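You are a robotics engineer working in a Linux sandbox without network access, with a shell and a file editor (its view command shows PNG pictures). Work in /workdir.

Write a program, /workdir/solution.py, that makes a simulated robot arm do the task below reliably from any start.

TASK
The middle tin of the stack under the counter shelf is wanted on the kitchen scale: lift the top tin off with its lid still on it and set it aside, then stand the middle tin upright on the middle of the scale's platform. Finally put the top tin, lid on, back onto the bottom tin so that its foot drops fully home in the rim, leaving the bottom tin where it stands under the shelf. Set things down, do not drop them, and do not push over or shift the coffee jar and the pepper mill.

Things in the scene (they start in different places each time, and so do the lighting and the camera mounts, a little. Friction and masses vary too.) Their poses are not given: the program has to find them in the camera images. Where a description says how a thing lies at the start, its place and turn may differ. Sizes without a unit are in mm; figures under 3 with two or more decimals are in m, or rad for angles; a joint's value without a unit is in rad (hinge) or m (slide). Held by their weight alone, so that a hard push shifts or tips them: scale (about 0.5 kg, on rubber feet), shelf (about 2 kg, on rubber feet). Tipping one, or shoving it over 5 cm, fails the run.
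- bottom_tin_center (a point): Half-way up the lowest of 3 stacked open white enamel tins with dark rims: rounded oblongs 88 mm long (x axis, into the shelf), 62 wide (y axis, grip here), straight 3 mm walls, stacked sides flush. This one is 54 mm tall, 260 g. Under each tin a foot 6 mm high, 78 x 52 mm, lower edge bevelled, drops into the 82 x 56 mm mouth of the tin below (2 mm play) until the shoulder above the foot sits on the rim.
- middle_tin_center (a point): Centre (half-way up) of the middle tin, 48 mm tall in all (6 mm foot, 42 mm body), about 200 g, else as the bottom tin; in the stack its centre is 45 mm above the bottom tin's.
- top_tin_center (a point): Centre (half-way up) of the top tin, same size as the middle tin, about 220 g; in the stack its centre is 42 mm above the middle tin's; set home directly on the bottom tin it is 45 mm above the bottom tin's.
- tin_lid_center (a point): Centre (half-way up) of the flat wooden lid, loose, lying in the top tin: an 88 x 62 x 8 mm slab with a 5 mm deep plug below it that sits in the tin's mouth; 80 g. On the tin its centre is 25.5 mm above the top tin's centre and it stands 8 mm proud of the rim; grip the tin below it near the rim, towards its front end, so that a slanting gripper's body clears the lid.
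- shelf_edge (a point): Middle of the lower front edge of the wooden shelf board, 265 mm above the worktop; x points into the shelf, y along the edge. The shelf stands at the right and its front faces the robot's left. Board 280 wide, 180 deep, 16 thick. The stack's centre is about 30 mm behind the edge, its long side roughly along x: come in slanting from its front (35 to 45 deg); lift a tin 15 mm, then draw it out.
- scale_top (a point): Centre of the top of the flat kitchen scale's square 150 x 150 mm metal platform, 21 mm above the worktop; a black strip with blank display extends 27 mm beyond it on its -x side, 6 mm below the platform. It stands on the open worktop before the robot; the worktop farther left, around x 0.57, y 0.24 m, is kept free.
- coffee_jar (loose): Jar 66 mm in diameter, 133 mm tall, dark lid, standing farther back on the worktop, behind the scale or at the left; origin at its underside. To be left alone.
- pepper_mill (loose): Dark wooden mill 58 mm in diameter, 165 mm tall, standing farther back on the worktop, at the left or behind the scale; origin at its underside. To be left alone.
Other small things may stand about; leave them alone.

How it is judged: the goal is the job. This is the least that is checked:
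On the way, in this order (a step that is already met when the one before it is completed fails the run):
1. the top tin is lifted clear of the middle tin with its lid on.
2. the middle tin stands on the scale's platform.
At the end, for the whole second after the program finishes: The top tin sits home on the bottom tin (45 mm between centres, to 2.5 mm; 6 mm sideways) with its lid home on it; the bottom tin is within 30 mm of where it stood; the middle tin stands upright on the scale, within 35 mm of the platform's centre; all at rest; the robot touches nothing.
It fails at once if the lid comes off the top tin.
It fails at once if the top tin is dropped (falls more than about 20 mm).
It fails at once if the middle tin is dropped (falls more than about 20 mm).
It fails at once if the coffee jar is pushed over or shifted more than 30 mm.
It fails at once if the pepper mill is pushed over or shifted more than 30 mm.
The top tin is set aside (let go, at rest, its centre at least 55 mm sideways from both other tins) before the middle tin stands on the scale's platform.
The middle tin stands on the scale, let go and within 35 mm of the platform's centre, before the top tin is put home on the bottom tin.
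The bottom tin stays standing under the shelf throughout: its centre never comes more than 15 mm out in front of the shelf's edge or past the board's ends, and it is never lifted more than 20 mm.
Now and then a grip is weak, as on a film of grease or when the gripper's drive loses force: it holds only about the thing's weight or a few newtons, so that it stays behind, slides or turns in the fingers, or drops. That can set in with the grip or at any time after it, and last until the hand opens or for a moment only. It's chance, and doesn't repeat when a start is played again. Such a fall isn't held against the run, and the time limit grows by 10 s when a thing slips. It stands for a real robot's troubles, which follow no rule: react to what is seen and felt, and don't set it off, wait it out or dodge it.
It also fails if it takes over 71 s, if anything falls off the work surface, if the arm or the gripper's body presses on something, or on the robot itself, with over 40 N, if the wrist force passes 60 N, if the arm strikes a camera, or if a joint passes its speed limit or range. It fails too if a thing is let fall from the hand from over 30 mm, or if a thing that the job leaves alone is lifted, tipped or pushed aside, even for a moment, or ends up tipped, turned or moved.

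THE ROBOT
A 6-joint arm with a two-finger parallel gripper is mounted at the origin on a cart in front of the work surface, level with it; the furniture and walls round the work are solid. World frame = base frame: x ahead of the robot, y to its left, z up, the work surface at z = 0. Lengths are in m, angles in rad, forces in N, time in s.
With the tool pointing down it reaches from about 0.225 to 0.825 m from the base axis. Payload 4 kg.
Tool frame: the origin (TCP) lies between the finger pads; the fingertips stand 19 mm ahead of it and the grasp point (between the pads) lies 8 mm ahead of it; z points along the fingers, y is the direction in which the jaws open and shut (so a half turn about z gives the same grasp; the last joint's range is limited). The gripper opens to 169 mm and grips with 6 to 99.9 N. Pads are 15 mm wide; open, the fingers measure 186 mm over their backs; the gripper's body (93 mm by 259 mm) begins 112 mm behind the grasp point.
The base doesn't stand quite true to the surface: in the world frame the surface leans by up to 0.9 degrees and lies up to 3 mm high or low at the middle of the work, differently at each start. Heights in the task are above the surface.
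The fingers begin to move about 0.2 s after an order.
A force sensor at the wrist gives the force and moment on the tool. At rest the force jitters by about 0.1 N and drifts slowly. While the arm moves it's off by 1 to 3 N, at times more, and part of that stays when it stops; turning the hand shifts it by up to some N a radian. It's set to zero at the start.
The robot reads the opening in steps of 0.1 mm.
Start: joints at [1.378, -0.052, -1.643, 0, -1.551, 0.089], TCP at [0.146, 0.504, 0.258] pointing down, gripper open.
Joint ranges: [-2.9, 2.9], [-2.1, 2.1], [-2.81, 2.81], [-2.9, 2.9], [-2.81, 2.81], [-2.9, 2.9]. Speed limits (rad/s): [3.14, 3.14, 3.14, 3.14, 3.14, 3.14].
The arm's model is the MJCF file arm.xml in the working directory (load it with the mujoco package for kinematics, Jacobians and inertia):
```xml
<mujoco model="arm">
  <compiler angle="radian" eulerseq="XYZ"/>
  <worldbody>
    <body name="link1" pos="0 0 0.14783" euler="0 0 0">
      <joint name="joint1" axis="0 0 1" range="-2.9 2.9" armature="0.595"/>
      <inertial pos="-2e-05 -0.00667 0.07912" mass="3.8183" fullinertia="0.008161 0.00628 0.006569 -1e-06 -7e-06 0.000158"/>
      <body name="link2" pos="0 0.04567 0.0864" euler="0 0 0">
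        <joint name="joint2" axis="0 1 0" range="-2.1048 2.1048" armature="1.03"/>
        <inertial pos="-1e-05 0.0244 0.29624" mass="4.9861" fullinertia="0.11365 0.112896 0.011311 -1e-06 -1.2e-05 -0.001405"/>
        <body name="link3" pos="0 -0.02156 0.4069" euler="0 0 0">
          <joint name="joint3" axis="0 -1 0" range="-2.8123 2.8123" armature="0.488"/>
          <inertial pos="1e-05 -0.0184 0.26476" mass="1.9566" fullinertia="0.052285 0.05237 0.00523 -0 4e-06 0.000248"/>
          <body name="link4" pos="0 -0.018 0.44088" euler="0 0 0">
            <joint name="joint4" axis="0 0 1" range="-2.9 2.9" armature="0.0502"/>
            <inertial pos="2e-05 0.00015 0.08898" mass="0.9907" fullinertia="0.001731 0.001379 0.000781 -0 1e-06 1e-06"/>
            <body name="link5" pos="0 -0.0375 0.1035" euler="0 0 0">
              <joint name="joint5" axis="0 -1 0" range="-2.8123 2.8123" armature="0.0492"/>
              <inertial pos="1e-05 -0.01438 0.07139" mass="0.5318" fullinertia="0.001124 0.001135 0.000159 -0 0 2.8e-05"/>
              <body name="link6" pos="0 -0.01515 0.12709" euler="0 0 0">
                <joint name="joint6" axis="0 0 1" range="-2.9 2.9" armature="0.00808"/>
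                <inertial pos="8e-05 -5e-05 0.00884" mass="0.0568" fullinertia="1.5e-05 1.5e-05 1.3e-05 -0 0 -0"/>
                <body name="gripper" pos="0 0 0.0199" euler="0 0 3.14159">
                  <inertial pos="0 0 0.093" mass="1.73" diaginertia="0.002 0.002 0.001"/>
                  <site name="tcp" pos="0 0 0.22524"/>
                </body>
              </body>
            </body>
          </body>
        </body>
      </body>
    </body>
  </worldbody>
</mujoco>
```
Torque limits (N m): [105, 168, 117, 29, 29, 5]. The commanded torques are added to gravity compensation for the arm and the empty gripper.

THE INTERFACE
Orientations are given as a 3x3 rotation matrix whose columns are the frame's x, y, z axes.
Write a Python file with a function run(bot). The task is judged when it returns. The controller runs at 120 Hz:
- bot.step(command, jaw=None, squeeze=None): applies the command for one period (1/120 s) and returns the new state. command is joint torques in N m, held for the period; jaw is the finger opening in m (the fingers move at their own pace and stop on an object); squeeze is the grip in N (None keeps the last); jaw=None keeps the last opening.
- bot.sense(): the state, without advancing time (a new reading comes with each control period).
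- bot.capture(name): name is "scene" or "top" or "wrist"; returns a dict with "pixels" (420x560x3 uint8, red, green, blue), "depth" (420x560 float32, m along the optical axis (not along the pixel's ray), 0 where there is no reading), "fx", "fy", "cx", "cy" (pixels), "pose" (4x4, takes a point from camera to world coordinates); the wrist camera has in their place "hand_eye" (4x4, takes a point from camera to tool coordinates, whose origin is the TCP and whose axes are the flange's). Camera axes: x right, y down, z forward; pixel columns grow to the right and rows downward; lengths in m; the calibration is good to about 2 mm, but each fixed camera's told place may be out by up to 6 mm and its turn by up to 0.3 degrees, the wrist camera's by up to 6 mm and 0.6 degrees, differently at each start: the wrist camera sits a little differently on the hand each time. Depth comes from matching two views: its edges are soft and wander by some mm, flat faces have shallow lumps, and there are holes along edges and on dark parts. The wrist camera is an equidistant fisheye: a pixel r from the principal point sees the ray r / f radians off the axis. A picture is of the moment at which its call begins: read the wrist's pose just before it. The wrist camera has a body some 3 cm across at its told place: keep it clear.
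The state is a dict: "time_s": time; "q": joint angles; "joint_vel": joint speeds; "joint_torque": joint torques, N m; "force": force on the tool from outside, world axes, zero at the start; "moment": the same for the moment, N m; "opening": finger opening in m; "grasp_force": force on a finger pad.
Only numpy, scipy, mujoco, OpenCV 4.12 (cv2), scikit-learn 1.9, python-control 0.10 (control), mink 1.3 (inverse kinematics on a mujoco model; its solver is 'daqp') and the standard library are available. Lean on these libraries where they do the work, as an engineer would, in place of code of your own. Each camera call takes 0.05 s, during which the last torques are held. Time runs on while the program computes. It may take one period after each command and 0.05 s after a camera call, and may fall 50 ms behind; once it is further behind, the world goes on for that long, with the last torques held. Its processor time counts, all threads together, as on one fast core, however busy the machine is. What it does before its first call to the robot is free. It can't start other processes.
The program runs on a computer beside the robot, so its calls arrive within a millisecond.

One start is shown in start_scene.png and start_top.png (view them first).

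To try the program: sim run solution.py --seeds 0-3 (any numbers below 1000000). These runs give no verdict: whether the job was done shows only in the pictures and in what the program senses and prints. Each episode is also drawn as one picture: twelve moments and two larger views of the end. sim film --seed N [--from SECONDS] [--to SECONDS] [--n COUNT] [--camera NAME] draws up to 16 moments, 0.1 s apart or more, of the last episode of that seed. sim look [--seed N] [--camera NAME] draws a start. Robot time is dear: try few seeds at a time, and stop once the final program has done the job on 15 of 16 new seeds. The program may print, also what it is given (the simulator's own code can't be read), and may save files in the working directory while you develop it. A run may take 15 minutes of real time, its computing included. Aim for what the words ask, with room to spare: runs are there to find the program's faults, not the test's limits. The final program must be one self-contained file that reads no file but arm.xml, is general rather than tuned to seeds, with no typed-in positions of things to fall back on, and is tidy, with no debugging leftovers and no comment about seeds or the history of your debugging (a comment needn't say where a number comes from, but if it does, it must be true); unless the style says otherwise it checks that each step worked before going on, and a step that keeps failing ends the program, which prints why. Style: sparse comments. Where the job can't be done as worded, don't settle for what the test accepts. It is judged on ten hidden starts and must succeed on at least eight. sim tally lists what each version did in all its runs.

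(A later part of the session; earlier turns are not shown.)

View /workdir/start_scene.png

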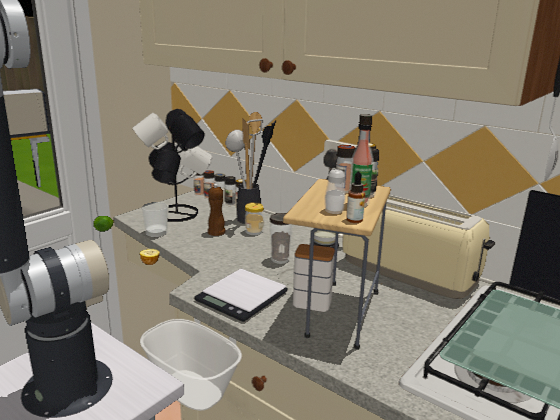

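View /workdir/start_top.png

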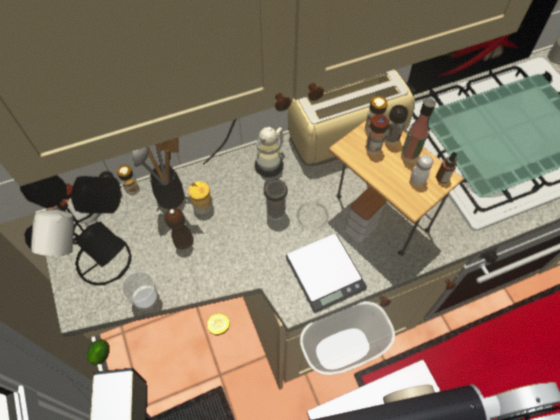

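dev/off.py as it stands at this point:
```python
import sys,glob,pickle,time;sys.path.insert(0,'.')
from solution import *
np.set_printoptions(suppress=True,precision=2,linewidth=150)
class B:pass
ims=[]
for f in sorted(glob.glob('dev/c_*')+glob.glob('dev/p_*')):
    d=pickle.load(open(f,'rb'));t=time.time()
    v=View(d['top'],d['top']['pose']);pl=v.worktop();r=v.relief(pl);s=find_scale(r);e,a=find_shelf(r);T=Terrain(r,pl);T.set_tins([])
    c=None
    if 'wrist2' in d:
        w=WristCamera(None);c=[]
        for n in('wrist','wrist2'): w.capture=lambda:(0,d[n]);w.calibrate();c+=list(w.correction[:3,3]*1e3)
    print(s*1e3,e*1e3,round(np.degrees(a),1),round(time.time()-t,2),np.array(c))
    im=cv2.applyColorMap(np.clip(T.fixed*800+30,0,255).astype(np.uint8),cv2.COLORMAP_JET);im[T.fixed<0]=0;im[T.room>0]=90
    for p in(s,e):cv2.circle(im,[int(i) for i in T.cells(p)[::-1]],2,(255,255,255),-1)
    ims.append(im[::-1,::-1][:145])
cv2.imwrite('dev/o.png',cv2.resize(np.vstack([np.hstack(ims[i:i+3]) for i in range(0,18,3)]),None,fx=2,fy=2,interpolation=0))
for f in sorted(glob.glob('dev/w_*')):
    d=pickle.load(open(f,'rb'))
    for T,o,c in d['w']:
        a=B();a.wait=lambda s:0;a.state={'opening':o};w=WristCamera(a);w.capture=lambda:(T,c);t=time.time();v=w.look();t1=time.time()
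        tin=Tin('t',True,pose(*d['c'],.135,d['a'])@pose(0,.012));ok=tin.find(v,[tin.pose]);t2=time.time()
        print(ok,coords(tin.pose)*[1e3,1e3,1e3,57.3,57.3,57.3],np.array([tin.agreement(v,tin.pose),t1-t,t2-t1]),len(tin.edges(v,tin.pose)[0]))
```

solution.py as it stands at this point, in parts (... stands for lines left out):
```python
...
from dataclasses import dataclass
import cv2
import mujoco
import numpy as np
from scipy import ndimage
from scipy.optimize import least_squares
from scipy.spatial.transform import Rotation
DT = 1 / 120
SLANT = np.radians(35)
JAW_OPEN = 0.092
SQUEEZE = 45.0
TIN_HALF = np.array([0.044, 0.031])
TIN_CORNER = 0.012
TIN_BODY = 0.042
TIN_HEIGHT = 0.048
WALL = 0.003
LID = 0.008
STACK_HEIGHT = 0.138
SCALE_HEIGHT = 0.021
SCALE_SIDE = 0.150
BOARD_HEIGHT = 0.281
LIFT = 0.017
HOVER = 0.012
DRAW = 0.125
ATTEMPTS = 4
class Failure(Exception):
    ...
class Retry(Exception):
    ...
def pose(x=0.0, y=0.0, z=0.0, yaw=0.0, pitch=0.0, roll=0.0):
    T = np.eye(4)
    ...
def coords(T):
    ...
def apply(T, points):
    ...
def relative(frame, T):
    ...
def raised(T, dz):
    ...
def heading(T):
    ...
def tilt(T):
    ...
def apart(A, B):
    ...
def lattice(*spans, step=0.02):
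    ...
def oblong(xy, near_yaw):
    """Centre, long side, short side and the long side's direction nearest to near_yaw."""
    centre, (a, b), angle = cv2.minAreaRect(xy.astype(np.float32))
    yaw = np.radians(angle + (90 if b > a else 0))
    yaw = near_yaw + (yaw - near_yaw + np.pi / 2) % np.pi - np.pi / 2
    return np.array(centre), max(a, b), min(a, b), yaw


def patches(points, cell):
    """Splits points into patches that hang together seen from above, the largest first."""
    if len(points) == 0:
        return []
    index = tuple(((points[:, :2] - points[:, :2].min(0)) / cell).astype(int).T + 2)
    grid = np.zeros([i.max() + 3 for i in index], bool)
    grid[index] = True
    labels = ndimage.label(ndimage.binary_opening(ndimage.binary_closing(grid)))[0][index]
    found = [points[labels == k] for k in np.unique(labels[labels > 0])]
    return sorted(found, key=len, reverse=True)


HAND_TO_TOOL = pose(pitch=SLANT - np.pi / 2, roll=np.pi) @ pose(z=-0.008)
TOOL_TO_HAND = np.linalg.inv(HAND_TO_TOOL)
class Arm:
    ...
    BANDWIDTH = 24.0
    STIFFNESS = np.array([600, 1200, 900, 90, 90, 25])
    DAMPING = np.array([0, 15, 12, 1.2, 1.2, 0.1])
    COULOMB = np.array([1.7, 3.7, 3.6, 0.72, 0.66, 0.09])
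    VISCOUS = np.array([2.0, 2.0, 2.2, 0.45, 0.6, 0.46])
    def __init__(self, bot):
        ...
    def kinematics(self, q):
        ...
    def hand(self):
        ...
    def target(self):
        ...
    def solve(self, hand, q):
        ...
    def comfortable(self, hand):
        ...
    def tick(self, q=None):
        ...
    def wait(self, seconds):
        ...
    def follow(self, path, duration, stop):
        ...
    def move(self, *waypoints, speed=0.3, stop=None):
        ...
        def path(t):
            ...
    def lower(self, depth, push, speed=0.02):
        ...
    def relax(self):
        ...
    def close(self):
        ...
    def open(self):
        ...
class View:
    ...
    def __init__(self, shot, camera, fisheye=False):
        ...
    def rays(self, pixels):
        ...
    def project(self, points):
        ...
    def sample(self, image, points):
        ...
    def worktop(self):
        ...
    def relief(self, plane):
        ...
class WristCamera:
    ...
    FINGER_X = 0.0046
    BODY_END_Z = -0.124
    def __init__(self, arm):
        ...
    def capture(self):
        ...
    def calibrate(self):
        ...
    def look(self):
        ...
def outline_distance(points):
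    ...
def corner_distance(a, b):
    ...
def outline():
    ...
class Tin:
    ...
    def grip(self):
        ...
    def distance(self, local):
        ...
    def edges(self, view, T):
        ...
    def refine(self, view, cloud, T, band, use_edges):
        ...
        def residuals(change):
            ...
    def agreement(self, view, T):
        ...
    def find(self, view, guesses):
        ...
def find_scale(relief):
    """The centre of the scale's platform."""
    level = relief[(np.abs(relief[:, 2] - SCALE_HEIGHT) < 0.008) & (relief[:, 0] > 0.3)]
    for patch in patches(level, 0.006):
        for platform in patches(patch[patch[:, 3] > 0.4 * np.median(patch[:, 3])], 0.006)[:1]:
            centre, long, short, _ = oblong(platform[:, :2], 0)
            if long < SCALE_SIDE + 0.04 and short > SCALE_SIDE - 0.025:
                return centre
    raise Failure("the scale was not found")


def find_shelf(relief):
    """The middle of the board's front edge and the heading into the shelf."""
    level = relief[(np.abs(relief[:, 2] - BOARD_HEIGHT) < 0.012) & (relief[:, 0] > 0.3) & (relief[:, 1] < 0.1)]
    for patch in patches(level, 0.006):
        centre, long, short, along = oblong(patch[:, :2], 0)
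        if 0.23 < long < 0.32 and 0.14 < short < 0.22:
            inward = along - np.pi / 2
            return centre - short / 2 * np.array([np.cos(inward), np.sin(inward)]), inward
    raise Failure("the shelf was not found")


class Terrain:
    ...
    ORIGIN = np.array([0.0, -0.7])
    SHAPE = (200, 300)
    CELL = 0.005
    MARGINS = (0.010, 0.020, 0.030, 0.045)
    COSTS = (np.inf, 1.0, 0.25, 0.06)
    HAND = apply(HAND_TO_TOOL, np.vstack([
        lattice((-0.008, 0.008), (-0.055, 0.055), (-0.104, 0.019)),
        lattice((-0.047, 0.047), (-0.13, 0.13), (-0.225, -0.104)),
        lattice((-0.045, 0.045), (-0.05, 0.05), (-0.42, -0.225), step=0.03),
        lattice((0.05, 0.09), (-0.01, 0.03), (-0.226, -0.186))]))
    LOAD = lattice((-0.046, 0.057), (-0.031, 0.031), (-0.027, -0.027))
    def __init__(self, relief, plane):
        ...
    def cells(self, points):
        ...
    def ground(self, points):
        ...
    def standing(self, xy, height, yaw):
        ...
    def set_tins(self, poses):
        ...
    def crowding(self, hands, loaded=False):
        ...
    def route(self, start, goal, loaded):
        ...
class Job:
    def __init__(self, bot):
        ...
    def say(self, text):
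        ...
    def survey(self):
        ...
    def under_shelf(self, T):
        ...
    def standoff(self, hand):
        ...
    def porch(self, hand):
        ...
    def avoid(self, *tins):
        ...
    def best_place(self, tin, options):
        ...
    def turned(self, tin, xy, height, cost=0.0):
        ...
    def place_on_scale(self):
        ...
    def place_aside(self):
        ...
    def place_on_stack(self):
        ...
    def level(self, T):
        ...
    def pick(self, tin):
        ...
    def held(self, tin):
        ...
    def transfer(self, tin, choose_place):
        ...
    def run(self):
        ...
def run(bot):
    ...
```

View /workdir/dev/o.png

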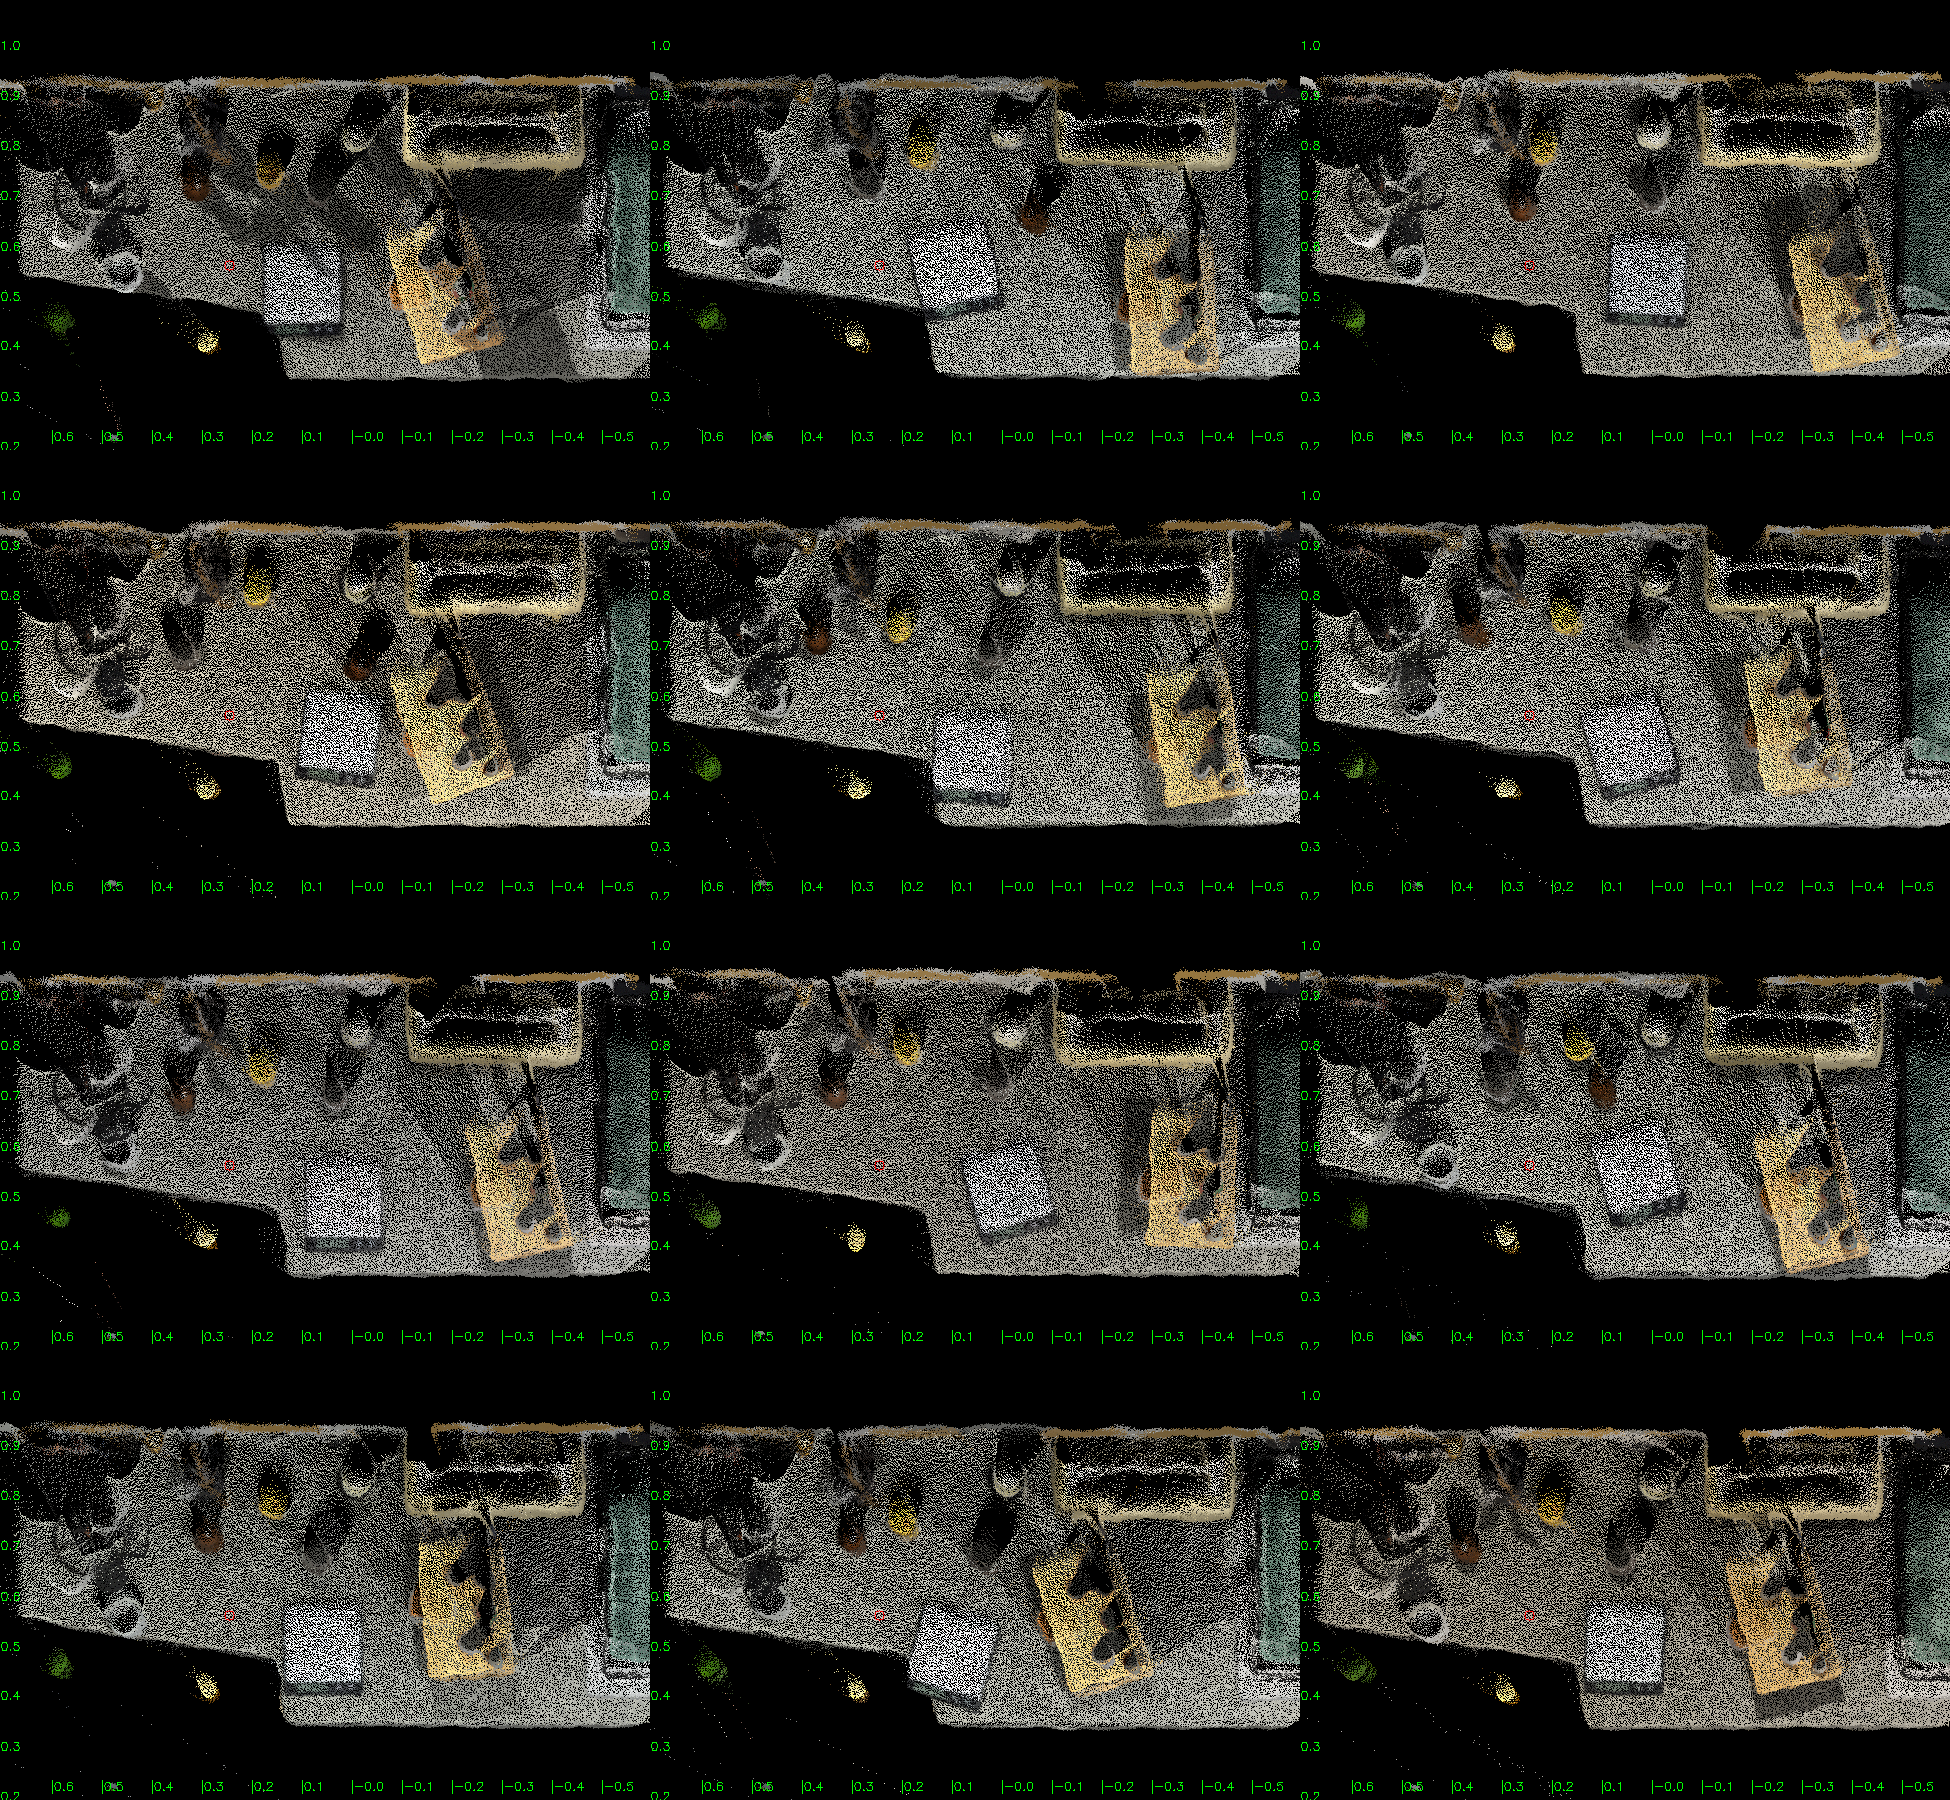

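```bash
cd /workdir; python - <<'E'
s=open('solution.py').read()
s=s.replace('''def patches(points, cell):
    """Splits points into patches that hang together seen from above, the largest first."""''','''def patches(points, cell, trim=1):
    """Splits points into patches that hang together seen from above, the largest first."""''')
s=s.replace("ndimage.binary_opening(ndimage.binary_closing(grid))","ndimage.binary_opening(ndimage.binary_closing(grid), iterations=trim)")
s=s.replace("""patches(level, 0.006):
        for platform in patches(patch[patch[:, 3] > 0.4 * np.median(patch[:, 3])], 0.006)""","""patches(level, 0.006, trim=3):
        for platform in patches(patch[patch[:, 3] > 0.4 * np.median(patch[:, 3])], 0.004, trim=4)""")
open('solution.py','w').write(s)
E
OMP_NUM_THREADS=1 python dev/off.py
```

View /workdir/dev/o.png

```text
[522.43  98.93] [ 494.69 -102.95] -72.7 0.12 [ 3.33 -2.95 -1.85  3.24 -2.65 -1.67]
[562.4   96.82] [ 492.36 -251.84] -86.3 0.12 [-2.96 -0.2   4.45 -3.16  0.14  4.61]
[539.12   7.12] [ 481.32 -297.51] -76.0 0.1 [ 0.76 -1.83  1.78  0.93 -1.98  1.83]
[527.17  18.08] [ 513.57 -116.99] -69.3 0.09 [0.27 0.86 1.62 0.38 1.19 1.35]
[487.49  54.37] [ 517.01 -309.19] -80.2 0.09 [2.61 0.09 3.16 2.61 0.15 3.11]
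[510.12  44.24] [ 537.82 -197.94] -76.7 0.09 [-1.3   4.61  3.87 -1.22  4.56  4.02]
[492.5   3.9] [ 509.58 -255.95] -78.3 0.1 [-0.08 -2.96  4.39 -0.34 -2.79  4.5 ]
[517.78 -16.95] [ 547.75 -295.23] -92.6 0.1 [ 1.97  3.03 -2.08  1.92  3.36 -2.02]
[558.21  23.9 ] [ 491.81 -237.94] -75.9 0.09 [-1.36 -3.24  2.29 -1.38 -3.19  2.34]
[507.22  52.52] [ 578.62 -140.41] -82.9 0.09 [-1.69 -3.91  3.14 -1.63 -4.05  3.27]
[491.11  97.96] [538.43 -99.03] -71.5 0.07 [-0.17  0.77  1.43 -0.18  0.35  1.5 ]
[505.16  51.78] [ 539.35 -180.19] -74.2 0.1 [-4.6  -0.37  4.29 -4.62 -0.31  4.3 ]
[491.92  72.82] [ 542.03 -121.25] -72.0 0.05 None
[490.02 186.14] [ 489.38 -184.69] -79.8 0.05 None
Traceback (most recent call last):
  File "/workdir/dev/off.py", line 8, in <module>
    v=View(d['top'],d['top']['pose']);pl=v.worktop();r=v.relief(pl);s=find_scale(r);e,a=find_shelf(r);T=Terrain(r,pl);T.set_tins([])
                                                                      ~~~~~~~~~~^^^
  File "/workdir/solution.py", line 485, in find_scale
    raise Failure("the scale was not found")
solution.Failure: the scale was not found
```

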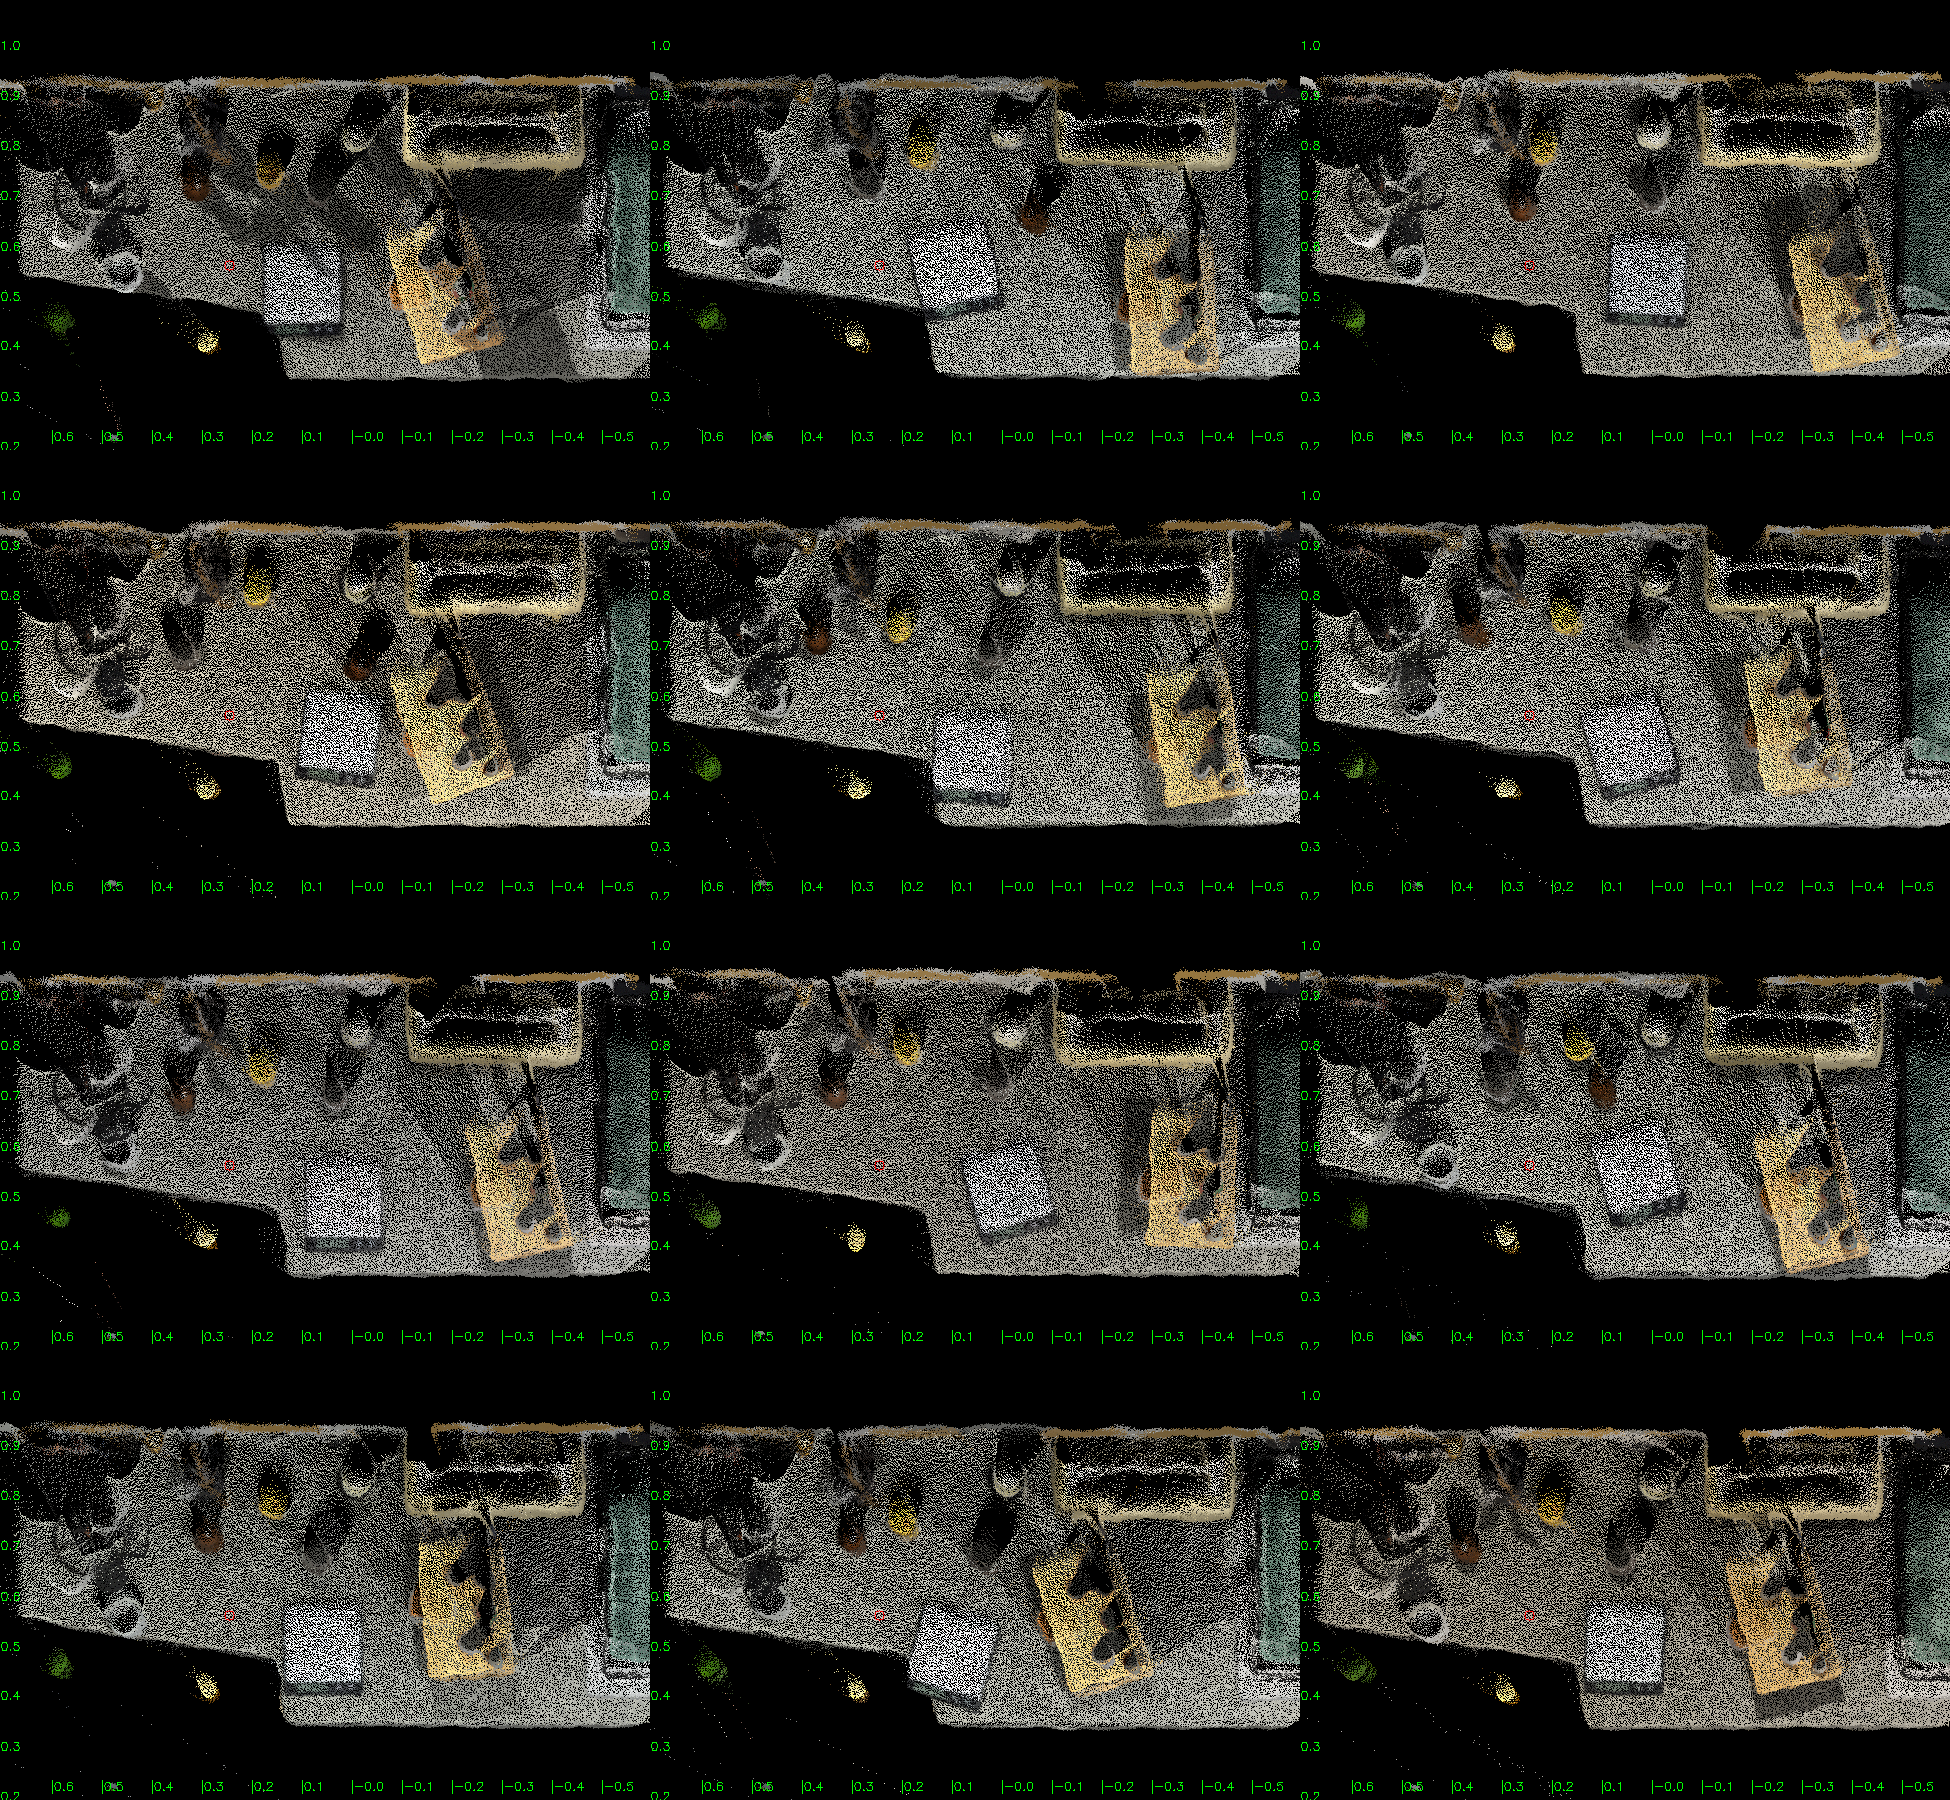

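```bash
cd /workdir; cat > dev/v5.py <<'E'
import sys,glob,pickle;sys.path.insert(0,'.')
from solution import *
import matplotlib.pyplot as plt
fs=sorted(glob.glob('dev/c_*')+glob.glob('dev/p_*'))
f,ax=plt.subplots(2,2,figsize=(14,9))
for a,i in zip(ax,(3,14)):
    d=pickle.load(open(fs[i],'rb'))
    for b,n in zip(a,('top','scene')):
        v=View(d[n],d[n]['pose']);pl=v.worktop();r=v.relief(pl);print(pl)
        r=r[(r[:,0]>.3)&(r[:,0]<.8)&(abs(r[:,1])<.4)&(abs(r[:,2])<.1)]
        b.scatter(-r[:,1],r[:,0],c=r[:,2],s=3,vmin=-.01,vmax=.03,cmap='turbo');b.set_aspect('equal')
plt.tight_layout();plt.savefig('dev/l.png',dpi=80)
E
python dev/v5.py
```

View /workdir/dev/l.png

```text
[-0.00100207 -0.0038885   0.00772537]
[ 0.00418726 -0.00467717 -0.00034569]
[-0.0007269   0.00934889 -0.00633746]
[-0.00034425  0.00997184 -0.00345521]
```

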